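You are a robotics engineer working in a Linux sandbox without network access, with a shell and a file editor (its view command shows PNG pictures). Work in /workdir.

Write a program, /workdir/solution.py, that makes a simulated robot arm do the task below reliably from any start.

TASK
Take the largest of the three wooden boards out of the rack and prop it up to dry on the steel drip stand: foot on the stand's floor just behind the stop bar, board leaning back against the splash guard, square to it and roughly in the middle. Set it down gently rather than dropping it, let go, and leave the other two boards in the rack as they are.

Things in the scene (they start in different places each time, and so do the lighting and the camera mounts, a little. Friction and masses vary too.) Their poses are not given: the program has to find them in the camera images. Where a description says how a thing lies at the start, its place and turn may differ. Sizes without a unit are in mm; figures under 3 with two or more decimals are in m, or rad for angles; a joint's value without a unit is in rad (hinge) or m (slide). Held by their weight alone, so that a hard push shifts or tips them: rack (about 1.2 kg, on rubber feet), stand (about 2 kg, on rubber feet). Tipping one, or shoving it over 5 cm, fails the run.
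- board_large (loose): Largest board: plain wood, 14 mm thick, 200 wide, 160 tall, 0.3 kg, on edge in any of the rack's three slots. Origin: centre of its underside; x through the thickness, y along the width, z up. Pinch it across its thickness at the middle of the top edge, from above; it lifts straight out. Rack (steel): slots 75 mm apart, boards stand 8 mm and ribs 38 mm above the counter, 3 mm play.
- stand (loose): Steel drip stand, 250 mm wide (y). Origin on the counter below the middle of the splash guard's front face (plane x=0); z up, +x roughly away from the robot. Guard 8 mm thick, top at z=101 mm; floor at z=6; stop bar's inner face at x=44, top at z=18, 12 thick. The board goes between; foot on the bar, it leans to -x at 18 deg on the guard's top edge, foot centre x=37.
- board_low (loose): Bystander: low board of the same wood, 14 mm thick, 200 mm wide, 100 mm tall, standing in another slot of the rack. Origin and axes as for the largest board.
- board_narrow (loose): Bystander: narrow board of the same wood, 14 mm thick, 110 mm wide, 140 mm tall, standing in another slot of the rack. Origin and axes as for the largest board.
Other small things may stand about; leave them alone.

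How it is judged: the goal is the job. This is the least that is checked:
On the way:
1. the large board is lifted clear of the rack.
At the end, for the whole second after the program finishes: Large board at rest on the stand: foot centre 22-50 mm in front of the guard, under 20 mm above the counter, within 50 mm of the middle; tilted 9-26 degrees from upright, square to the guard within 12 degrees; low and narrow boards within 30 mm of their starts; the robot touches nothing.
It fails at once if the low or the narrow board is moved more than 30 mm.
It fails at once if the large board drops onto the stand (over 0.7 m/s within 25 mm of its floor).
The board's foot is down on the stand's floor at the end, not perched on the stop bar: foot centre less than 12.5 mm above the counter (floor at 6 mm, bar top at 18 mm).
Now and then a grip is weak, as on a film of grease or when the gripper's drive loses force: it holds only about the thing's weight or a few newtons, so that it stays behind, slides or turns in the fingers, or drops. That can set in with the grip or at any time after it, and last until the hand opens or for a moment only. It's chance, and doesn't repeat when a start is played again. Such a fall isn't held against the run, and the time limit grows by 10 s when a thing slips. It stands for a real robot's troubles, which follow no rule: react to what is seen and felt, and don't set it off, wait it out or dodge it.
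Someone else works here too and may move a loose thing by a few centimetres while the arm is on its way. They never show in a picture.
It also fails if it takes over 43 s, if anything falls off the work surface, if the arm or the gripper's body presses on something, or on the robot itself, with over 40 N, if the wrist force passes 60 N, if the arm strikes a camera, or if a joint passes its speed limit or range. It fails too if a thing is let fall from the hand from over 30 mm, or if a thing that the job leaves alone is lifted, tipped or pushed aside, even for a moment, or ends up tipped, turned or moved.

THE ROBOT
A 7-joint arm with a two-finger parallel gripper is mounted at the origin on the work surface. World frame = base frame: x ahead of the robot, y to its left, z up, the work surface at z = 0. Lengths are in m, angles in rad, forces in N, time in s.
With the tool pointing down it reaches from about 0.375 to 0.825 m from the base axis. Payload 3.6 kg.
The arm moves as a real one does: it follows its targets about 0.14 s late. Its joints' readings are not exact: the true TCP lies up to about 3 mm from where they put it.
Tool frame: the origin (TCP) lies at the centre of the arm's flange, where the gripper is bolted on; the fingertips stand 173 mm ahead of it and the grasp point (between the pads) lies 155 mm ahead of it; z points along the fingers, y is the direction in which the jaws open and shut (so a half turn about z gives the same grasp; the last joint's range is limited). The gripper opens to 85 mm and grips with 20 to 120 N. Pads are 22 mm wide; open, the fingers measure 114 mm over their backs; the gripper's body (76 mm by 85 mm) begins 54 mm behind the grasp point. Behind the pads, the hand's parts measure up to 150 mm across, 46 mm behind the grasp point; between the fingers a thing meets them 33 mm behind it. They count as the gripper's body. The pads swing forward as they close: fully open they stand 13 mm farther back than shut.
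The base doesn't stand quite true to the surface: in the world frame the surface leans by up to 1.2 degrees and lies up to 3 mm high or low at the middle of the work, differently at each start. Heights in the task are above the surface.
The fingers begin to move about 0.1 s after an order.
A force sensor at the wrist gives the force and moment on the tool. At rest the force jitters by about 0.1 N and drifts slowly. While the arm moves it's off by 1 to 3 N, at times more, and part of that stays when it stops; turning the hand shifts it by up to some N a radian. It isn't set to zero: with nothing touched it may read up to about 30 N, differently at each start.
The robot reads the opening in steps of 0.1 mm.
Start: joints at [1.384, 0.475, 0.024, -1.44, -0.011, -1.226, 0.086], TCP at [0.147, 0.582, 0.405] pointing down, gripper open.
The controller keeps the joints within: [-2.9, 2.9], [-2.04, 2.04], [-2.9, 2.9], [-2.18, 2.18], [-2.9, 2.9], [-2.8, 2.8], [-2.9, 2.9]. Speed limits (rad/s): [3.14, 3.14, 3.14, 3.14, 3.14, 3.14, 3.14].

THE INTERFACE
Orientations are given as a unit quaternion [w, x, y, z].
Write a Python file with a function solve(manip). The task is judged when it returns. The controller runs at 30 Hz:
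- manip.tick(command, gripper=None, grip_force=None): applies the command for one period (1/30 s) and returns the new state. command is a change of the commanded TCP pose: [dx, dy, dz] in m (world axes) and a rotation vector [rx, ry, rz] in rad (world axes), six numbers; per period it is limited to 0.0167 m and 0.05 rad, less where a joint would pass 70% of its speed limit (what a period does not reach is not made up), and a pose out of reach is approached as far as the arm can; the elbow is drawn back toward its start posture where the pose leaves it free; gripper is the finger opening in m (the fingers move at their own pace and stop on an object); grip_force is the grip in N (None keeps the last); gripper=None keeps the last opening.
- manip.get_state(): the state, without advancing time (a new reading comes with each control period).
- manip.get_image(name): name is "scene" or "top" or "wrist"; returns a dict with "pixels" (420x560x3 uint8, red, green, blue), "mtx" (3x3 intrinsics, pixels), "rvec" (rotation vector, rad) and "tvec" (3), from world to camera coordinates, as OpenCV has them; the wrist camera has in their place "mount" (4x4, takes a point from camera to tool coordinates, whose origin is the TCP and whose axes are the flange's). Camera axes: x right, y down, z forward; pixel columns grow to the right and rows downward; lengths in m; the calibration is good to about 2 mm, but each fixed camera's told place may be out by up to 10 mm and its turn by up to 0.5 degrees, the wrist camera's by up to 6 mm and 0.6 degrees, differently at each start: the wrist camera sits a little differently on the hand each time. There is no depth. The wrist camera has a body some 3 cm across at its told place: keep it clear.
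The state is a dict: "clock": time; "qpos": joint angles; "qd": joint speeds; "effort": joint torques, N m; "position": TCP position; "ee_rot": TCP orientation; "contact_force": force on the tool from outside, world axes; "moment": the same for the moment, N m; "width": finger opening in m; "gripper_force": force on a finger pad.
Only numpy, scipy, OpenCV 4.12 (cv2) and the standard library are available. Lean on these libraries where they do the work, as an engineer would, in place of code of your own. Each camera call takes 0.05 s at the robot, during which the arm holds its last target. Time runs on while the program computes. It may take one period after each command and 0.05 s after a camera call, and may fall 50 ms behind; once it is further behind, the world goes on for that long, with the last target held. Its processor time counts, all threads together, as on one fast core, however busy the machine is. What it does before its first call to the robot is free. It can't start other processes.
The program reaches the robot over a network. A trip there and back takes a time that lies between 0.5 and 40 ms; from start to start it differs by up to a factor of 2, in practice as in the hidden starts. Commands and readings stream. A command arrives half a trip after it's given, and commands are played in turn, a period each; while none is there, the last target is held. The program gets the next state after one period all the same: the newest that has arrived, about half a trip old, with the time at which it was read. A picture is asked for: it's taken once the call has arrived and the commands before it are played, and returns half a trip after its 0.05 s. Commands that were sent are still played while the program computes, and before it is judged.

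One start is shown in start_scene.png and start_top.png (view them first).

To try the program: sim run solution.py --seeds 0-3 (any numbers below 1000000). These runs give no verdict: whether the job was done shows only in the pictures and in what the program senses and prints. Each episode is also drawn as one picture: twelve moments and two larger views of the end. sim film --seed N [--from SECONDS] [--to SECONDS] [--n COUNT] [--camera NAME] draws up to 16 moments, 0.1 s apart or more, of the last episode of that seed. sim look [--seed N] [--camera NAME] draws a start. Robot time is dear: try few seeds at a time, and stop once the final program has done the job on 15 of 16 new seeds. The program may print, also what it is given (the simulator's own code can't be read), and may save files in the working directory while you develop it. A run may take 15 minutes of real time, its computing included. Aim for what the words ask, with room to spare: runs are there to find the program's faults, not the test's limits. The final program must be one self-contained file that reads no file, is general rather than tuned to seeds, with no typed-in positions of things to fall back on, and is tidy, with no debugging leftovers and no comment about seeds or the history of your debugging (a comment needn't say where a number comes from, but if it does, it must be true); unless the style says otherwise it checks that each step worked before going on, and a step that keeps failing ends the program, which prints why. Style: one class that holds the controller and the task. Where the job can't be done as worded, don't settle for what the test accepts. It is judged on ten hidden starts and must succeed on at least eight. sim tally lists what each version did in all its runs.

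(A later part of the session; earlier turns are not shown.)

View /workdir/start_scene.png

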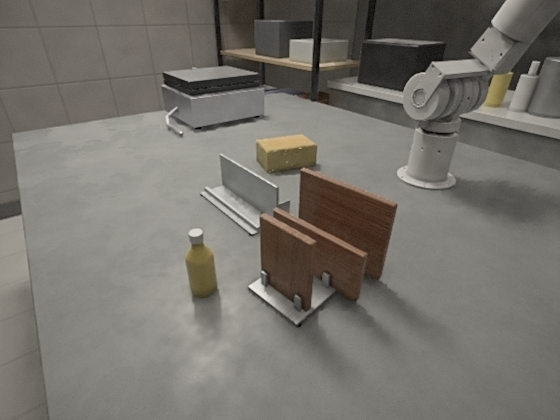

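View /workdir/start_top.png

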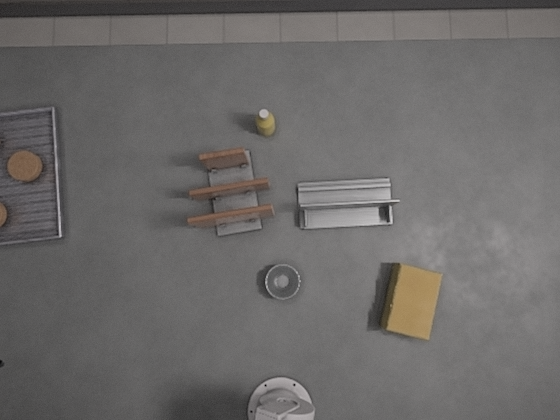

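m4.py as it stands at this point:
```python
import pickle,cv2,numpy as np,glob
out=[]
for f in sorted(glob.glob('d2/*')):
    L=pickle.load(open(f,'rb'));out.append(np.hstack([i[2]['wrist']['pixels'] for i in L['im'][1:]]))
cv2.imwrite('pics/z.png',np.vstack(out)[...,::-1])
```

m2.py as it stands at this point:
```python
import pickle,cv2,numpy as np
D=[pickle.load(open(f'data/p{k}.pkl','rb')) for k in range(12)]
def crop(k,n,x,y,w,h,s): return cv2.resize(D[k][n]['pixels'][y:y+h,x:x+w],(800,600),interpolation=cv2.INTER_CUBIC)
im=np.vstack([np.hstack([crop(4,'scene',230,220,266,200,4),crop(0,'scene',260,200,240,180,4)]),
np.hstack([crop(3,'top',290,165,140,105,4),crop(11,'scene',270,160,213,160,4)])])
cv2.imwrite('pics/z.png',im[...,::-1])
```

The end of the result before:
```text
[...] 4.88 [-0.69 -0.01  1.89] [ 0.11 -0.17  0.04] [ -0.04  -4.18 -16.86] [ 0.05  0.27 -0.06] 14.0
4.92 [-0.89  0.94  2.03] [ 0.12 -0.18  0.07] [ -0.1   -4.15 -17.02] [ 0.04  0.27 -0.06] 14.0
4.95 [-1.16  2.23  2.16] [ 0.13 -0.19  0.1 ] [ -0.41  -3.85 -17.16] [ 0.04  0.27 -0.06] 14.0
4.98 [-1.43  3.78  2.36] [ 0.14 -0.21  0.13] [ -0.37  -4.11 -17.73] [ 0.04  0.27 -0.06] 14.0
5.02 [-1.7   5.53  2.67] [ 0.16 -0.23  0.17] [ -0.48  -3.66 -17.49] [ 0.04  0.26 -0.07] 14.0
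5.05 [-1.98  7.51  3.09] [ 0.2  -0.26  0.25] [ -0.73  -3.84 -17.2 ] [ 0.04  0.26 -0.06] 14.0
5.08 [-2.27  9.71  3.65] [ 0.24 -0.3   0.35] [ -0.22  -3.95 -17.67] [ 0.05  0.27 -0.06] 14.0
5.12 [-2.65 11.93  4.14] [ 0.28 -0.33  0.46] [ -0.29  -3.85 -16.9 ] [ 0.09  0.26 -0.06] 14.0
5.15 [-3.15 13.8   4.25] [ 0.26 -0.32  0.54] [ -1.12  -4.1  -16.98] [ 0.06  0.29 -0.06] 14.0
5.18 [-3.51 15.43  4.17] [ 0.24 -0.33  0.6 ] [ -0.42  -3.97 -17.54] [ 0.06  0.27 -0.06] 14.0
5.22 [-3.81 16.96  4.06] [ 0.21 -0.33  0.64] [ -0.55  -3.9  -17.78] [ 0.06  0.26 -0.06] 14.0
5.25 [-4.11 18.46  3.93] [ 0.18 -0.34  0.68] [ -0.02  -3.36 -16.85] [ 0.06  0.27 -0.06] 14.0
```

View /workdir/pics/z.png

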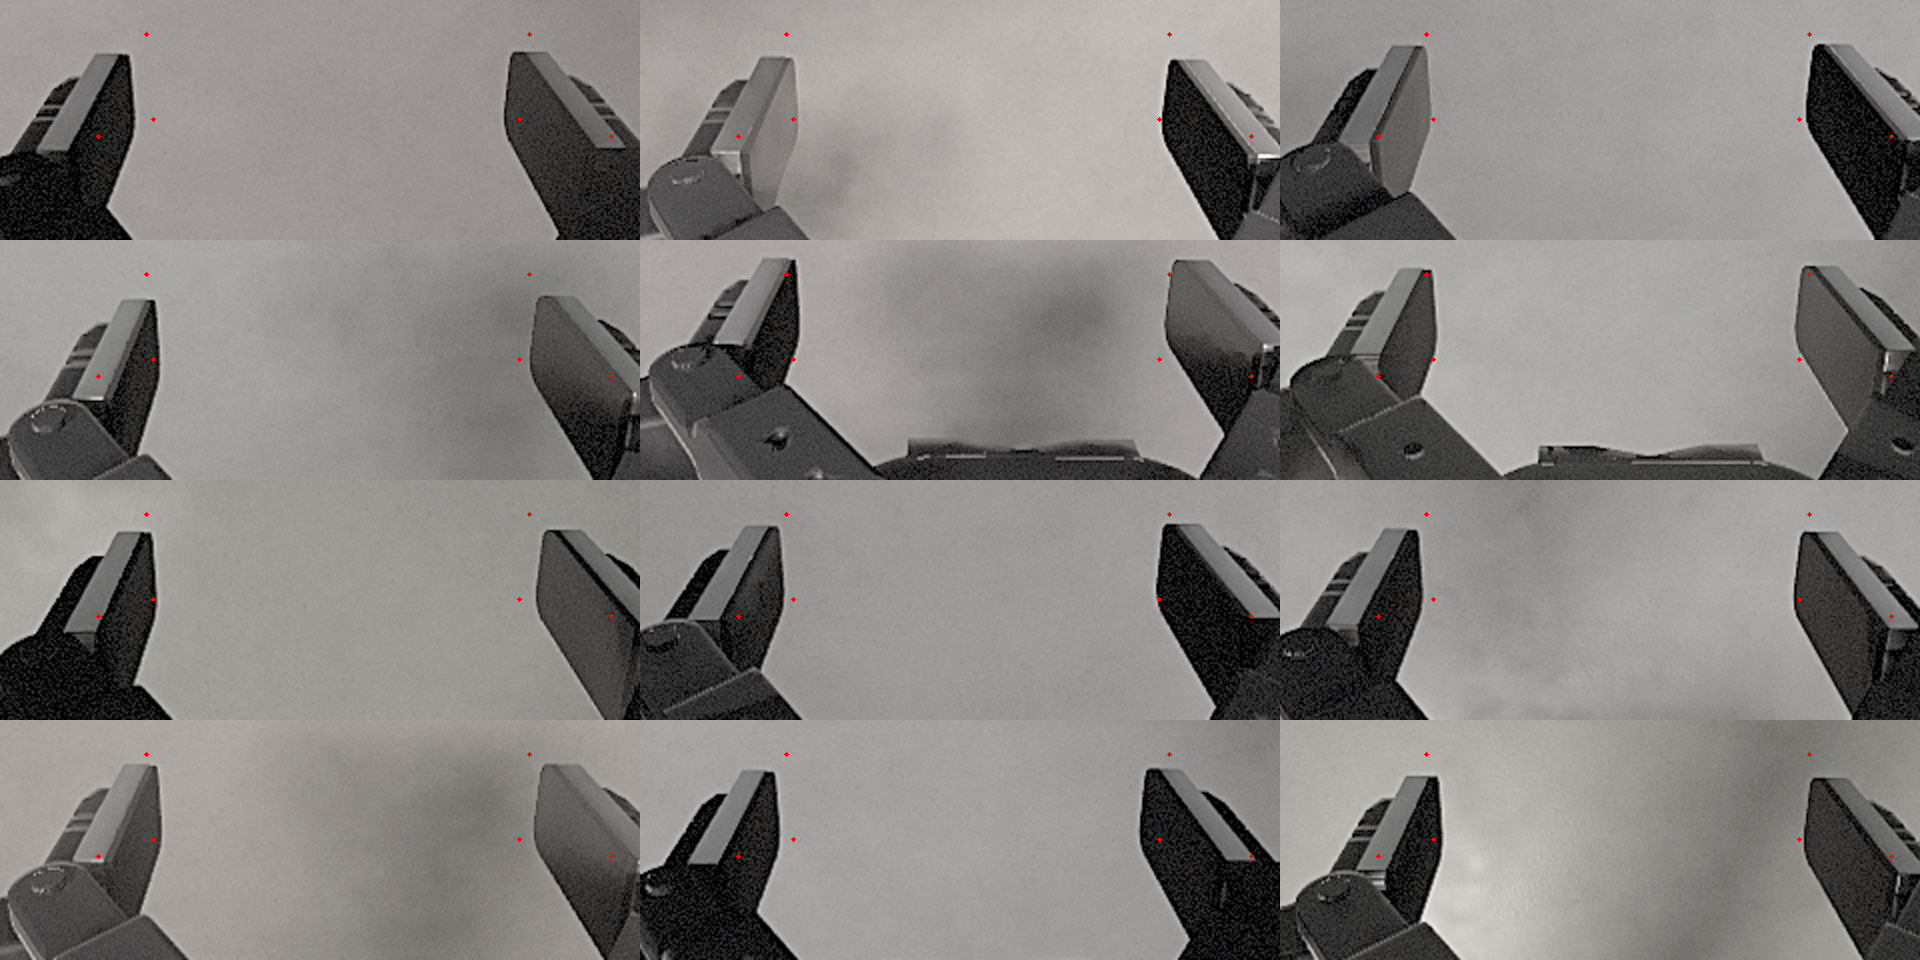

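```bash
cd /workdir; cat > solution.py <<'E'
"""Take the large board out of the rack and prop it up on the drip stand.

The fixed cameras give rough poses, the wrist camera (calibrated on the
fingertips) gives exact ones, and the last millimetres are found by touch.

Poses are 4x4 matrices. A board's frame lies at the middle of its top edge:
x through the thickness, y along the width, z up.
"""
import itertools
from collections import namedtuple

import cv2
import numpy as np
from scipy.optimize import least_squares
from scipy.spatial.transform import Rotation

# Boards (thickness, width, height) and rack.
LARGE = (0.014, 0.200, 0.160)
LOW = (0.014, 0.200, 0.100)
NARROW = (0.014, 0.110, 0.140)
THICKNESS, WIDTH, HEIGHT = LARGE
SLOT_PITCH = 0.075
SLOT_FLOOR = 0.008

# Stand, in its own frame.
FLOOR_Z = 0.006
BAR_X, BAR_Z = 0.044, 0.018
GUARD_Z = 0.101
PLATE_X = (-0.055, 0.070)
LEAN = np.radians(18)
STAND_EDGES = np.array(
    [[(x, y, z), (x, y + 0.08, z)]
     for x, z in ((PLATE_X[0], FLOOR_Z), (PLATE_X[1], FLOOR_Z), (BAR_X, BAR_Z),
                  (BAR_X + 0.012, BAR_Z), (0.0, GUARD_Z), (-0.008, GUARD_Z))
     for y in (-0.12, -0.04, 0.04)]
    + [[(x, y, FLOOR_Z), (x + 0.056, y, FLOOR_Z)]
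       for y in (-0.125, 0.125) for x in (-0.052, 0.010)])

# The part of the counter that is searched: centre and half size.
WORK_CENTRE = np.array([0.55, 0.0])
WORK_HALF = np.array([0.32, 0.55])

# Hand and motion.
RATE = 30
GRASP_POINT = 0.155
GRASP_DEPTH = 0.024
GRIP_FORCE = 80.0
JAW_CLEAR = 0.050
CARRY_Z = 0.200
TIME_LIMIT = 43.0

View = namedtuple("View", "pixels K cam hidden")


# ---------------------------------------------------------------- geometry

def pose(xyz=(0, 0, 0), rotvec=(0, 0, 0)):
    T = np.eye(4)
    T[:3, :3] = cv2.Rodrigues(np.array(rotvec, float))[0]
    T[:3, 3] = xyz
    return T


def shift(x=0.0, y=0.0, z=0.0):
    return pose((x, y, z))


def turn(x=0.0, y=0.0, z=0.0):
    return pose(rotvec=(x, y, z))


def apply(T, points):
    return np.asarray(points) @ T[:3, :3].T + T[:3, 3]


def rotvec_of(T):
    return Rotation.from_matrix(T[:3, :3]).as_rotvec()


def yaw_of(T):
    return np.arctan2(-T[0, 1], T[1, 1])


def azimuth_of(T):
    return np.arctan2(T[1, 3], T[0, 3])


def upright(T):
    return pose(T[:3, 3], (0, 0, yaw_of(T)))


def difference(a, b):
    """The step from pose a to pose b: translation and rotation vector, world axes."""
    return np.r_[b[:3, 3] - a[:3, 3], rotvec_of(b @ a.T)] if False else np.r_[
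        b[:3, 3] - a[:3, 3], rotvec_of(b[:3, :3] @ a[:3, :3].T)]


def stepped(T, step):
    out = pose(T[:3, 3] + step[:3], step[3:])
    out[:3, :3] = out[:3, :3] @ T[:3, :3]
    return out


def arc(a, b):
    """A path s -> pose from a to b that swings round the robot's base."""
    start, end = azimuth_of(a), azimuth_of(b)
    a = turn(z=-start) @ a
    step = difference(a, turn(z=-end) @ b)
    return lambda s: turn(z=start + s * (end - start)) @ stepped(a, s * step)


def box(xs, ys, zs):
    return np.array(list(itertools.product(xs, ys, zs)))


def board_corners(size=LARGE):
    t, w, h = size
    return box((-t / 2, t / 2), (-w / 2, w / 2), (-h, 0))


def standing(x, z, lean=0.0):
    """The board in the stand's frame, by the place of its rear bottom edge."""
    return shift(x, 0, z) @ turn(y=-lean) @ shift(THICKNESS / 2, 0, HEIGHT)


# ------------------------------------------------------------------ vision

def project(view, points):
    q = apply(view.cam, points) @ view.K.T
    return q[..., :2] / q[..., 2:]


def plane_map(view, T):
    """Homography from the plane z = 0 of frame T to the picture."""
    return view.K @ (view.cam @ T)[:3][:, [0, 1, 3]]


def on_plane(view, pixel, z):
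    p = np.linalg.solve(plane_map(view, shift(z=z)), [*pixel, 1])
    return p[:2] / p[2]


def sample(image, pixels, outside=0):
    at = pixels.reshape(len(pixels), -1, 2).astype(np.float32)
    values = cv2.remap(image, at, None, cv2.INTER_LINEAR, borderValue=outside)
    return values.reshape(pixels.shape[:-1])


def silhouette(view, solids):
    mask = np.zeros(view.pixels.shape[:2], np.uint8)
    for corners in solids:
        hull = cv2.convexHull(np.round(16 * project(view, corners)).astype(np.int32))
        cv2.fillConvexPoly(mask, hull, 1, shift=4)
    return mask


def brightness(view):
    return np.log(cv2.cvtColor(view.pixels, cv2.COLOR_RGB2GRAY).astype(np.float32) + 20)


def woodiness(view):
    """Per pixel, from 0 (grey or yellow) to 1 (the boards' red-brown)."""
    r, g, b = cv2.split(view.pixels.astype(np.float32) + 6)
    red, yellow = (r - g) / (r + g), (g - b) / (g + b)
    for tint in (red, yellow):
        tint -= np.clip(np.median(tint[::8, ::8]), -0.03, 0.03)
    return np.clip((red - 0.02) / 0.06, 0, 1) * (yellow < 1.8 * red + 0.02)


def match(wood, model, slack):
    """Slide a silhouette over the wood picture: best correlation and its shift."""
    x, y, w, h = cv2.boundingRect(model)
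    if w == 0:
        return 0.0, np.zeros(2)
    rim = 6
    w, h = w + 2 * rim, h + 2 * rim
    template = np.pad(model, rim, "edge")[y:y + h, x:x + w].astype(np.float32)
    window = np.pad(wood, rim + slack, "edge")[y:y + h + 2 * slack, x:x + w + 2 * slack]
    _, best, _, at = cv2.minMaxLoc(cv2.matchTemplate(window, template, cv2.TM_CCOEFF_NORMED))
    return best, np.array(at) - slack


def slid(view, T, pixels):
    """Pose T moved level, so that its picture shifts by so many pixels."""
    xy = on_plane(view, project(view, T[:3, 3]) + pixels, T[2, 3])
    return shift(*(xy - T[:2, 3])) @ T


def cut(edges, length):
    pieces = []
    for a, b in edges:
        points = np.linspace(a, b, max(1, round(np.linalg.norm(b - a) / length)) + 1)
        pieces += zip(points[:-1], points[1:])
    return np.array(pieces)


def fit_edges(view, field, guess, edges_at, spread, reaches, least, one_sided):
    """Move a model until its edges lie on steps in the picture `field`.

    `spread` is the guess's uncertainty along and about its own axes, `reaches`
    the search distance in pixels of each pass, `least` the weakest step used.
    Returns the pose and the share of the visible edges that agree with it.
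    """
    spread = np.asarray(spread)
    free = spread > 0

    def moved(x):
        step = np.zeros(6)
        step[free] = x * spread[free]
        return guess @ pose(step[:3], step[3:])

    x = np.zeros(free.sum())
    for reach in reaches:
        pieces = cut(edges_at(moved(x)), 0.012)
        ends = project(view, apply(moved(x), pieces))
        along = ends[:, 1] - ends[:, 0]
        length = np.linalg.norm(along, axis=1)
        normal = along[:, ::-1] * (1, -1) / (length[:, None] + 1e-9)
        offsets = np.arange(-reach - 1, reach + 1.1, 0.5)
        at = (ends.mean(1)[:, None, None]
              + offsets[:, None, None] * normal[:, None, None]
              + np.linspace(-0.3, 0.3, 5)[:, None] * along[:, None, None])
        profile = sample(field, at).mean(2)
        blocked = sample(view.hidden, at, outside=1).any(2)
        drop = profile[:, :-4] - profile[:, 4:]
        drop = (drop if one_sided else np.abs(drop)) * ~(blocked[:, :-4] | blocked[:, 4:])
        offsets = offsets[2:-2]
        peak = np.argmax(drop * (1 - 0.5 * (offsets / reach) ** 2), axis=1)
        visible = ~blocked[:, len(offsets) // 2 + 2] & (length > 2)
        used = visible & (drop[np.arange(len(peak)), peak] > least)
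        if used.sum() < 5:
            return guess, 0.0
        points, normal = pieces.mean(1)[used], normal[used]
        found = project(view, apply(moved(x), points)) + offsets[peak[used], None] * normal

        def misses(x):
            return ((project(view, apply(moved(x), points)) - found) * normal).sum(1)

        x = least_squares(lambda x: np.r_[misses(x), 0.5 * x], x, loss="soft_l1",
                          f_scale=max(0.5, reach / 8), max_nfev=10, ftol=1e-3).x
    return moved(x), np.sum(np.abs(misses(x)) < 1.6) / visible.sum()


def fit_board(view, guess, spread, reaches=(14, 7, 4, 3)):
    corners = board_corners()

    def outline(T):
        pixels = project(view, apply(T, corners)).astype(np.float32)
        ring = corners[cv2.convexHull(pixels, returnPoints=False).ravel()]
        return np.stack([ring, np.roll(ring, -1, axis=0)], axis=1)

    return fit_edges(view, woodiness(view), guess, outline, spread, reaches, 0.15, True)


def search_board(view, guess):
    """The board's pose in a wrist picture, from a guess some centimetres out."""
    wood, found = woodiness(view), []
    for yaw in np.radians(np.arange(-12, 13, 2)):
        T = guess @ turn(z=yaw)
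        score, pixels = match(wood, silhouette(view, [apply(T, board_corners())]), 70)
        found.append((score, slid(view, T, pixels)))
    return max(found, key=lambda f: f[0])[1]


def search_rack(top, scene):
    """Try the six orders of the boards in the rack: large board's pose and score."""
    area = box(*np.c_[WORK_CENTRE - WORK_HALF, WORK_CENTRE + WORK_HALF], [0.1])
    wood, scene_wood = woodiness(top) * silhouette(top, [area]), woodiness(scene)
    rows, columns = np.nonzero(wood > 0.5)
    if len(rows) < 100:
        return None, 0.0
    middle = np.median([columns, rows], axis=1)
    smooth = cv2.GaussianBlur(wood, (0, 0), 1.5)
    gradient = cv2.Sobel(smooth, -1, 1, 0) + 1j * cv2.Sobel(smooth, -1, 0, 1)
    across = np.angle(np.sum(gradient ** 2)) / 2
    centre = on_plane(top, middle, 0.1)
    dx, dy = on_plane(top, middle + (np.cos(across), np.sin(across)), 0.1) - centre
    results = []
    for order in itertools.permutations((LARGE, LOW, NARROW)):
        slots = [shift((i - 1) * SLOT_PITCH, 0, SLOT_FLOOR + size[2] - 0.1)
                 for i, size in enumerate(order)]
        solids = np.array([apply(T, board_corners(size)) for T, size in zip(slots, order)])
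        rack, found = shift(*centre, 0.1), []
        for yaw in np.arctan(dy / dx) + np.radians([0, -3, 3, -6, 6, -9, 9]):
            rack = pose(rack[:3, 3], (0, 0, yaw))
            score, pixels = match(wood, silhouette(top, apply(rack, solids)), 22)
            rack = slid(top, rack, pixels)
            found.append((score, rack))
        score, rack = max(found, key=lambda f: f[0])
        score += match(scene_wood, silhouette(scene, apply(rack, solids)), 16)[0]
        results.append((rack @ slots[order.index(LARGE)], score / 2))
    return max(results, key=lambda r: r[1])


def without_wood(view):
    wood = cv2.morphologyEx((woodiness(view) > 0.5).astype(np.uint8), cv2.MORPH_OPEN,
                            np.ones((2, 2), np.uint8))
    return view._replace(hidden=view.hidden | cv2.dilate(wood, np.ones((7, 7), np.uint8)))


def search_stand(view, guess, reach, cell, yaws):
    """Score the stand's edges over a grid of level poses: the best pose and score."""
    gray, clear = brightness(view), (view.hidden == 0).astype(np.float32)
    nx, ny = (np.asarray(reach) / cell).astype(int)
    mx, my = int(0.08 / cell), int(0.135 / cell)
    grid = np.array([[cell, 0, -(nx + mx) * cell], [0, cell, -(ny + my) * cell], [0, 0, 1]])
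    size = (2 * (nx + mx) + 1, 2 * (ny + my) + 1)
    flags = cv2.WARP_INVERSE_MAP | cv2.INTER_LINEAR
    found = []
    for yaw in yaws:
        T = guess @ turn(z=yaw)
        evidence, score = {}, 0
        for a, b in STAND_EDGES:
            key = z, along_y = a[2], a[0] == b[0]
            if key not in evidence:
                H = plane_map(view, T @ shift(z=z)) @ grid
                flat = cv2.warpPerspective(gray, H, size, flags=flags,
                                           borderMode=cv2.BORDER_REPLICATE)
                step = cv2.Sobel(flat, -1, int(along_y), int(not along_y), scale=2)
                step = np.clip(step, -1, 1) * cv2.warpPerspective(clear, H, size, flags=flags)
                n = round(np.linalg.norm(b - a) / cell) | 1
                evidence[key] = np.sqrt(np.abs(cv2.blur(step, (1, n) if along_y else (n, 1))))
            i, j = np.round((a + b)[:2] / 2 / cell).astype(int) + (mx, my)
            score = score + evidence[key][j:j + 2 * ny + 1, i:i + 2 * nx + 1]
        _, best, _, (i, j) = cv2.minMaxLoc(score)
        found.append((T @ shift((i - nx) * cell, (j - ny) * cell), best / len(STAND_EDGES)))
    return max(found, key=lambda f: f[1])


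def fit_stand(view, guess):
    """The stand's pose in a wrist picture, from a guess some centimetres out."""
    view = without_wood(view)
    rough, _ = search_stand(view, guess, (0.06, 0.06), 0.0015, np.radians(np.arange(-12, 12.1, 1)))
    return fit_edges(view, brightness(view), rough, lambda T: STAND_EDGES,
                     (0.005, 0.005, 0.005, 0.005, 0.005, 0.02), (4, 3, 2), 0.03, False)


def mount_error(view, width):
    """How far the open pads appear shifted in a wrist picture taken in the tool's frame."""
    points, outward = [], []
    for side in (-1, 1):
        y = side * width / 2
        for a, b, out in (((-0.007, y, 0.159), (0.007, y, 0.159), (0, -side, 0)),
                          ((-0.011, y, 0.130), (-0.011, y, 0.154), (0, -side, 0)),
                          ((0.011, y + side * 0.002, 0.158), (0.011, y + side * 0.006, 0.158), (1, 0, 0))):
            points += list(np.linspace(a, b, 8))
            outward += [np.multiply(out, 0.0006)] * 8
    points, outward = np.array(points), np.array(outward)
    gray, best = cv2.GaussianBlur(brightness(view), (0, 0), 0.7), np.zeros(3)
    for reach in (0.008, 0.0015):
        shifts = best + box(*[np.linspace(-reach, reach, 17)] * 3)
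        at = points + shifts[:, None]
        rise = sample(gray, project(view, at + outward)) - sample(gray, project(view, at - outward))
        score = np.tanh(rise / 0.4).mean(1)
        best = shifts[np.argmax(score)]
    return best, score.max()
E
sed -i 's/^    return np.r_\[b\[:3, 3\] - a\[:3, 3\], rotvec_of(b @ a.T)\] if False else np.r_\[$/    return np.r_[b[:3, 3] - a[:3, 3], rotvec_of(b[:3, :3] @ a[:3, :3].T)]/; /^        b\[:3, 3\] - a\[:3, 3\], rotvec_of/d' solution.py
cat > dv.py <<'E'
from solution import *
import pickle,glob,time
np.set_printoptions(precision=1,suppress=True,linewidth=200)
def tcp(s):
    T=np.eye(4);T[:3,:3]=Rotation.from_quat(np.roll(s['ee_rot'],-1)).as_matrix();T[:3,3]=s['position'];return T
def fixed(d): return View(d['pixels'],d['mtx'],pose(d['tvec'],d['rvec']),np.zeros((420,560),np.uint8))
def hand(w):
    return [box((-0.014,0.014),(s*(w/2-0.002),s*(w/2+0.018)),(0.11,0.175-0.013*(w/.085)**2)) for s in(-1,1)]+[box((-0.02,0.02),(s*max(w/2-0.012,0),s*0.075),(0.07,0.13-0.013*(w/.085)**2)) for s in(-1,1)]+[box((-0.02,0.02),(-.04,.04),(0.07,0.09))]
def wrist(d,s,e):
    v=View(d['pixels'],d['mtx'],np.linalg.inv(d['mount'])@shift(*e),None)
    return v._replace(hidden=silhouette(v,hand(s['width'])),cam=v.cam@np.linalg.inv(tcp(s)))
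def draw(view,segs,im=None,col=(0,255,0)):
    if im is None:
        im=view.pixels.copy(); im[...,2][view.hidden>0]=150
        im=cv2.resize(im,None,fx=2,fy=2,interpolation=cv2.INTER_CUBIC)
    for a,b in project(view,segs):
        cv2.line(im,tuple(((a*2+.5)*16).astype(int)),tuple(((b*2+.5)*16).astype(int)),col,1,cv2.LINE_AA,4)
    return im
C=board_corners();BE=np.array([[C[i],C[j]] for i in range(8) for j in range(i) if (i^j) in(1,2,4)])
def sheet(ims,n,name='pics/z.png'):
    ims=list(ims)+[ims[0]*0]*(-len(ims)%n)
    cv2.imwrite(name,np.vstack([np.hstack(ims[i:i+n]) for i in range(0,len(ims),n)])[...,::-1])
def desc(T): return str(T[:3,3]*1000)+str(np.degrees(rotvec_of(T)))
E
cat > t3.py <<'E'
from dv import *
for k in range(12):
    d=pickle.load(open(f'data/p{k}.pkl','rb'));w=d['wrist']
    t=time.process_time();e,s=mount_error(View(w['pixels'],w['mtx'],np.linalg.inv(w['mount']),None),d['state']['width']);t=time.process_time()-t
    B,sc=search_rack(fixed(d['top']),fixed(d['scene']))
    print(e*1000,round(s,2),round(t,2),desc(B),round(sc,2))
out=[]
for f in sorted(glob.glob('d2/*')):
    L=pickle.load(open(f,'rb'));_,s,I=L['im'][0];w=I['wrist']
    e,sc=mount_error(View(w['pixels'],w['mtx'],np.linalg.inv(w['mount']),None),s['width']);print(f,e*1000,sc)
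    B=L['B']@shift(z=.16);S=L['S'];print('  ',desc(B),desc(S))
    for tag,s,I in L['im'][1:]:
        v=wrist(I['wrist'],s,e);t=time.process_time()
        if tag[0]=='s':
            T,sc=fit_stand(v,S);im=draw(v,apply(T,STAND_EDGES))
        else:
            T,sc=fit_board(v,search_board(v,B),(.01,.01,.01,.01,.01,.05));im=draw(v,apply(T,BE))
        print(tag,desc(T),round(sc,2),round(time.process_time()-t,2));out.append(im[:760,330:830])
sheet(out[:8],4);sheet(out[8:],4,'pics/z2.png')
E
python3 t3.py
```

View /workdir/pics/z.png

```text
[-3.4 -3.8  0.4] 0.89 0.1 [ 516.3 -331.7  168. ][ 0.   0.  13.8] 0.91
[-5.6  0.8  1.6] 0.71 0.08 [380.1 320.4 168. ][0.  0.  4.7] 0.93
[-0.2  0.2 -2.2] 0.79 0.09 [ 397.1 -219.   168. ][ 0.   0.  22.8] 0.9
[-3.8  2.   0. ] 0.68 0.08 [452. 163. 168.][  0.   0. -15.] 0.93
[3.2 1.4 3.6] 0.81 0.08 [ 548.6 -353.1  168. ][  0.    0.  -21.2] 0.85
[0.3 0.4 5.8] 0.68 0.08 [522.6 353.  168. ][ 0.   0.  -3.4] 0.91
[-1.   2.2 -3. ] 0.79 0.08 [423.7 193.7 168. ][ 0.   0.  15.4] 0.91
[-0.9 -1.4 -0.7] 0.86 0.08 [ 515.7 -284.9  168. ][  0.    0.  -36.4] 0.87
[-2.4 -2.2 -0.6] 0.87 0.09 [533.9 182.9 168. ][ 0.   0.  -3.4] 0.91
[-1.   2.4 -0.2] 0.75 0.07 [ 528.7 -188.4  168. ][0.  0.  9.3] 0.88
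[-4.4 -3.6  3.6] 0.87 0.07 [559.4 169.9 168. ][0.  0.  0.7] 0.93
[-5.4  1.4  2.1] 0.89 0.07 [431.3 237.4 168. ][  0.    0.  -40.2] 0.91
d2/380_442.pkl [-5.8  1.   1.8] 0.7092233
   [380.1 322.8 168. ][0.  0.  4.8] [ 442.5 -331.5    0. ][  0.   0. -15.]
hover [373.8 329.2 188.6][0.4 0.  6.1] 0.92 0.07
low [375.5 313.8 175.5][0.4 0.  6.2] 1.0 0.07
s1 [ 442.4 -339.    -8.1][ -0.   -0.3 -15.1] 0.91 0.18
s2 [ 442.3 -339.7   -6.4][ -0.   -0.1 -15.1] 0.98 0.18
d2/397_426.pkl [-0.2  0.2 -2. ] 0.7984291
   [ 397.1 -219.   168. ][ 0.   0.  22.9] [426.9 248.5   0. ][  0.    0.  -12.5]
hover [ 397.1 -213.3  159.4][ 0.4 -0.5 21.5] 0.92 0.07
low [ 396.8 -213.3  160.3][ 0.9 -1.5 21.7] 0.96 0.11
s1 [420.9 278.   -6.3][  0.   -0.5 -11.3] 0.97 0.22
s2 [419.6 277.    5.1][ -0.7   0.7 -11.7] 0.89 0.23
d2/516_544.pkl [-3.4 -3.8  0.6] 0.88755655
   [ 516.2 -329.2  168. ][ 0.   0.  13.9] [544.8 225.4   0. ][ 0.   0.  -2.5]
hover [ 520.8 -343.2  168.6][ 1.   0.1 14.3] 0.94 0.07
low [ 520.8 -343.1  173.5][-0.  -0.  14.3] 1.0 0.1
s1 [557.5 216.6   0.3][-0.3  1.2 -2.5] 0.95 0.23
s2 [557.6 217.6  -1.4][ 0.1  1.2 -2.5] 0.95 0.23
d2/522_478.pkl [0.4 0.4 5.8] 0.68136233
   [522.7 355.4 168. ][ 0.   0.  -3.3] [ 478.2 -143.9    0. ][  0.    0.  -12.5]
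hover [527.9 354.9 166.7][-0.1 -1.4 -3.3] 0.98 0.07
low [527.9 356.  164.9][-0.1 -1.2 -3.2] 1.0 0.1
s1 [ 481.5 -148.8    2.6][  0.1   1.  -10.6] 0.98 0.24
s2 [ 481.7 -149.3    3.4][ -0.1   1.  -10.5] 0.93 0.24
```

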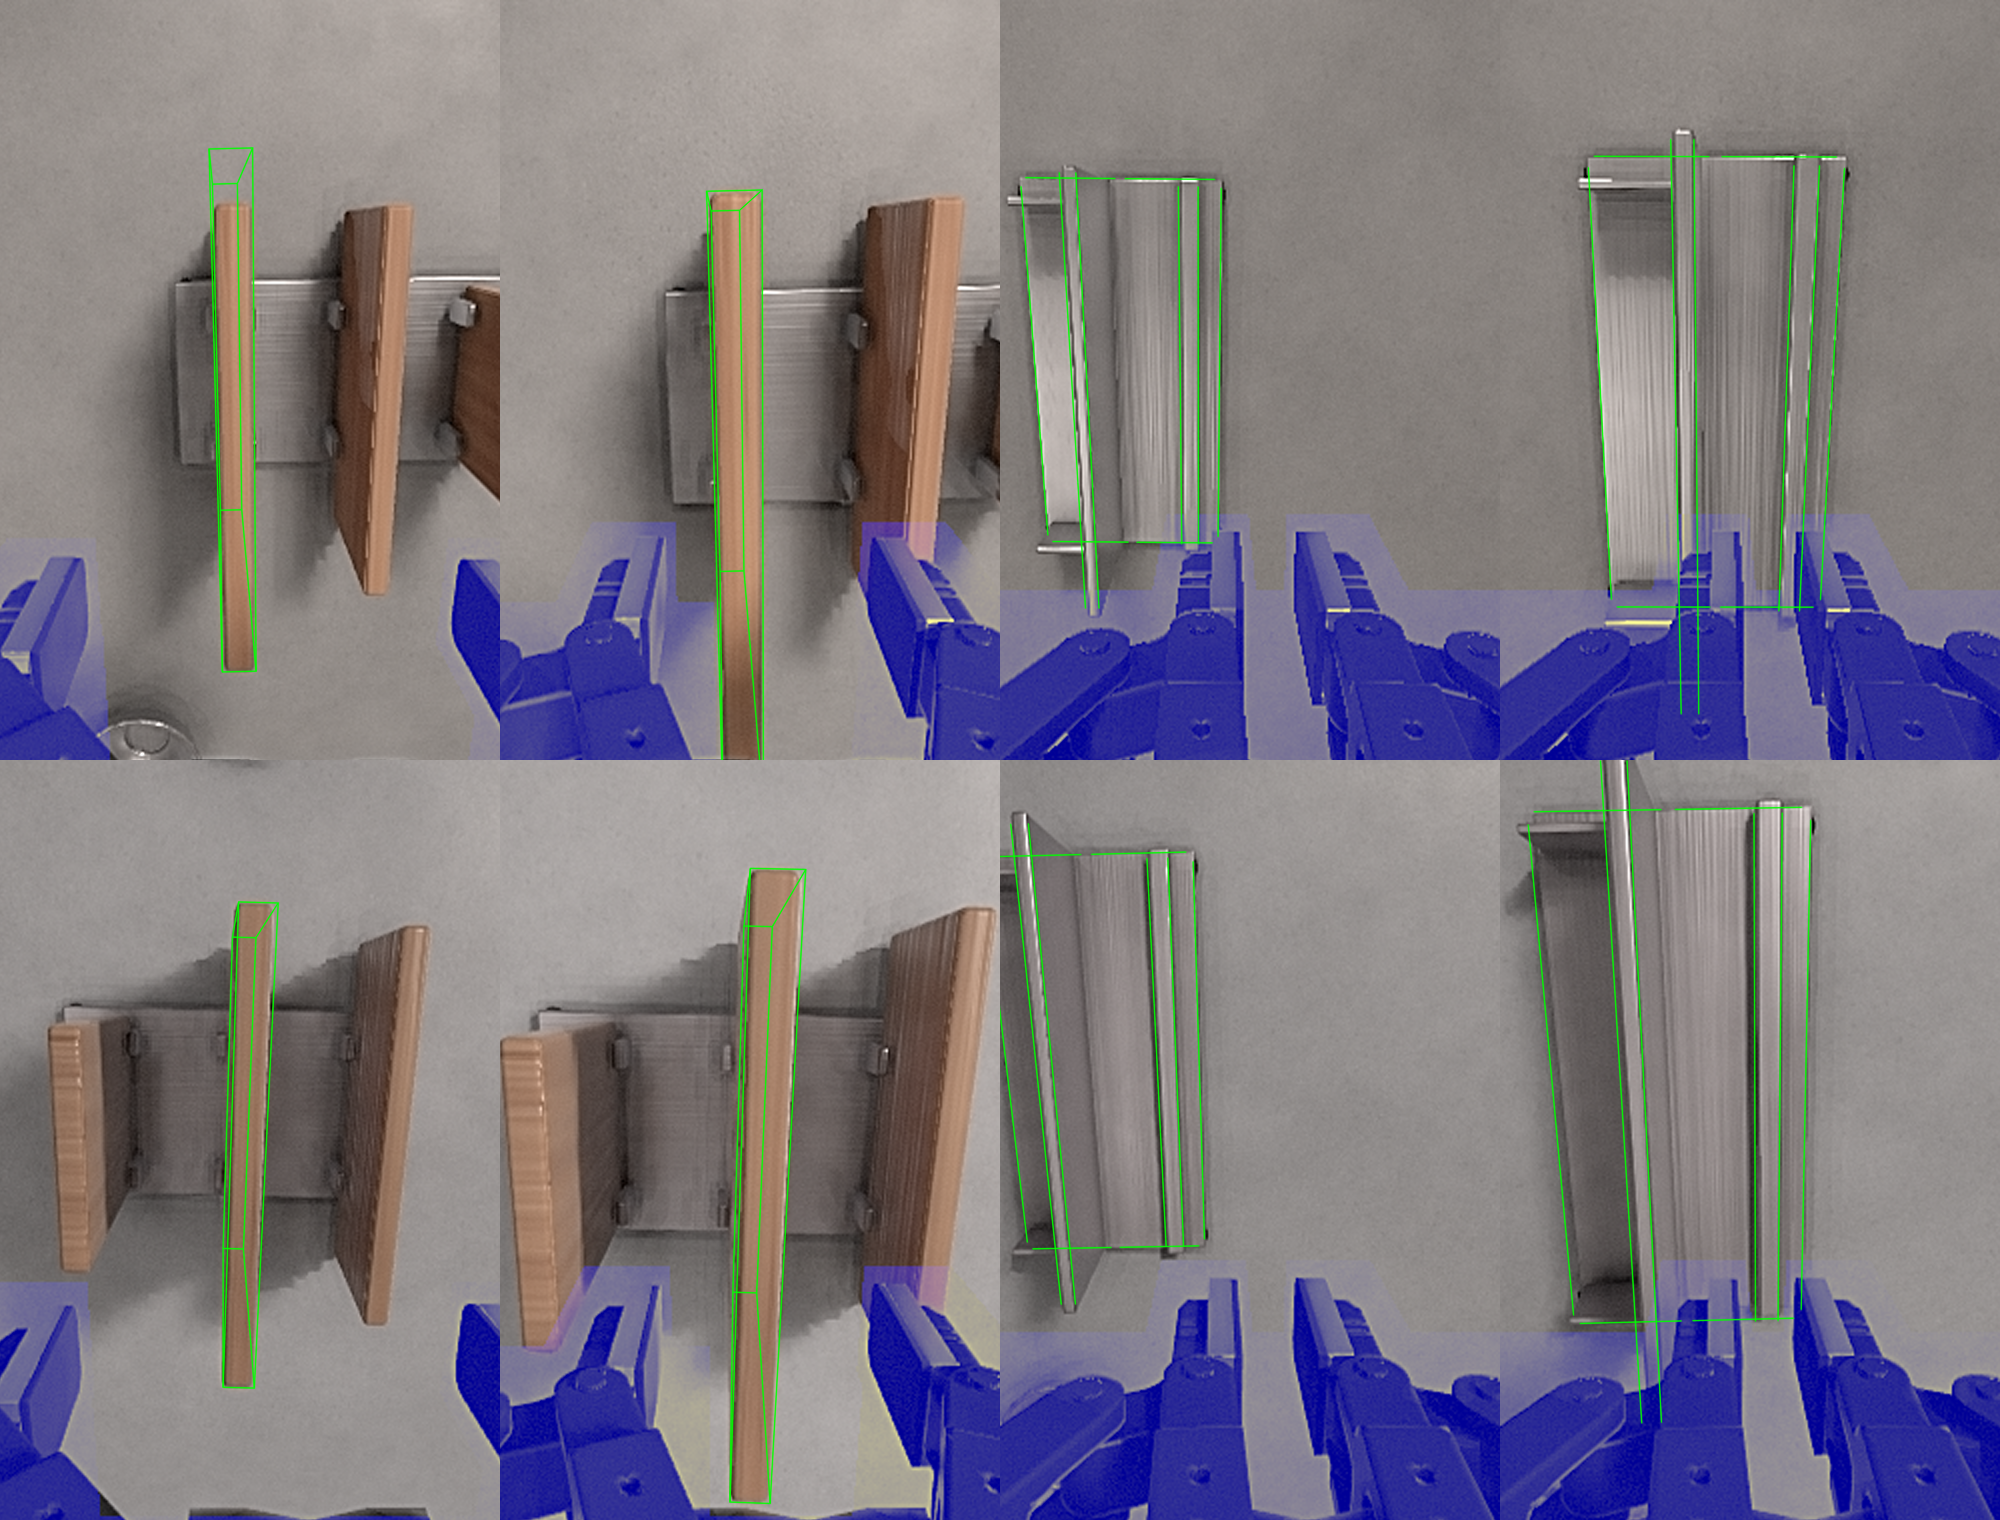

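```bash
cd /workdir; python3 - <<'E'
s=open('solution.py').read()
s=s.replace('''def cut(edges, length):
    pieces = []
    for a, b in edges:
        points = np.linspace(a, b, max(1, round(np.linalg.norm(b - a) / length)) + 1)
''','''def cut(edges):
    """Cut edges into pieces of about 15 mm; short edges still get three."""
    pieces = []
    for a, b in edges:
        points = np.linspace(a, b, max(3, round(np.linalg.norm(b - a) / 0.015)) + 1)
''')
s=s.replace("cut(edges_at(moved(x)), 0.012)","cut(edges_at(moved(x)))")
s=s.replace("step[free] = x * spread[free]","step[free] = x[1:] * spread[free]")
s=s.replace("    x = np.zeros(free.sum())\n","    x = np.zeros(1 + free.sum())    # x[0]: how far colour bleeds over the outline\n")
s=s.replace("""            return ((project(view, apply(moved(x), points)) - found) * normal).sum(1)
""","""            gap = project(view, apply(moved(x), points)) - found
            return (gap * normal).sum(1) + 0.5 * x[0] * one_sided
""")
s=s.replace("(length > 2)","(length > 1.5)")
s=s.replace('''def woodiness(view):
    """Per pixel, from 0 (grey or yellow) to 1 (the boards' red-brown)."""''','''def woodiness(view, full=0.08):
    """Per pixel, from 0 (grey or yellow) to 1 (red-brown, of redness `full` or more)."""''')
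s=s.replace("(red - 0.02) / 0.06","(red - 0.02) / (full - 0.02)")
s=s.replace("woodiness(view), guess, outline, spread, reaches, 0.15, True","woodiness(view, 0.13), guess, outline, spread, reaches, 0.1, True")
s=s.replace("reaches=(14, 7, 4, 3)","reaches=(20, 10, 5, 3)")
open('solution.py','w').write(s)
E
python3 t3.py | tail -24
```

View /workdir/pics/z.png

```text
d2/380_442.pkl [-5.8  1.   1.8] 0.7092233
   [380.1 322.8 168. ][0.  0.  4.8] [ 442.5 -331.5    0. ][  0.   0. -15.]
hover [376.2 313.4 166.7][0.2 0.  6.1] 1.0 0.06
low [375.5 313.4 174.7][0.5 0.  6. ] 1.0 0.07
s1 [ 442.5 -339.    -8.2][ -0.1  -0.3 -15. ] 0.91 0.18
s2 [ 442.2 -339.7   -6.5][ -0.   -0.1 -15.1] 0.97 0.18
d2/397_426.pkl [-0.2  0.2 -2. ] 0.7984291
   [ 397.1 -219.   168. ][ 0.   0.  22.9] [426.9 248.5   0. ][  0.    0.  -12.5]
hover [ 396.  -213.7  158.7][ 0.3 -1.2 21.7] 0.9 0.06
low [ 396.  -213.   158.7][-0.1 -2.2 21.7] 0.96 0.08
s1 [421.7 280.1  -4.3][ -0.3  -0.5 -11.2] 0.96 0.19
s2 [419.9 277.2   3.5][ -0.6   0.8 -11.8] 0.81 0.2
d2/516_544.pkl [-3.4 -3.8  0.6] 0.88755655
   [ 516.2 -329.2  168. ][ 0.   0.  13.9] [544.8 225.4   0. ][ 0.   0.  -2.5]
hover [ 521.2 -343.6  164.5][-0.2  0.  14.3] 0.97 0.06
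low [ 521.2 -343.4  163. ][-0.   0.  14.3] 0.96 0.08
s1 [557.5 216.5   0.2][-0.2  1.1 -2.5] 0.97 0.19
s2 [557.6 217.4  -1.3][ 0.   1.1 -2.6] 0.96 0.15
d2/522_478.pkl [0.4 0.4 5.8] 0.68136233
   [522.7 355.4 168. ][ 0.   0.  -3.3] [ 478.2 -143.9    0. ][  0.    0.  -12.5]
hover [527.8 355.1 166. ][-0.3 -1.4 -3.4] 1.0 0.04
low [528.2 356.7 159.4][-0.8 -1.4 -3.3] 1.0 0.05
s1 [ 481.4 -149.4    3.1][ -0.    1.  -10.6] 0.99 0.12
s2 [ 481.7 -148.8    3.1][  0.    0.9 -10.6] 0.99 0.13
```

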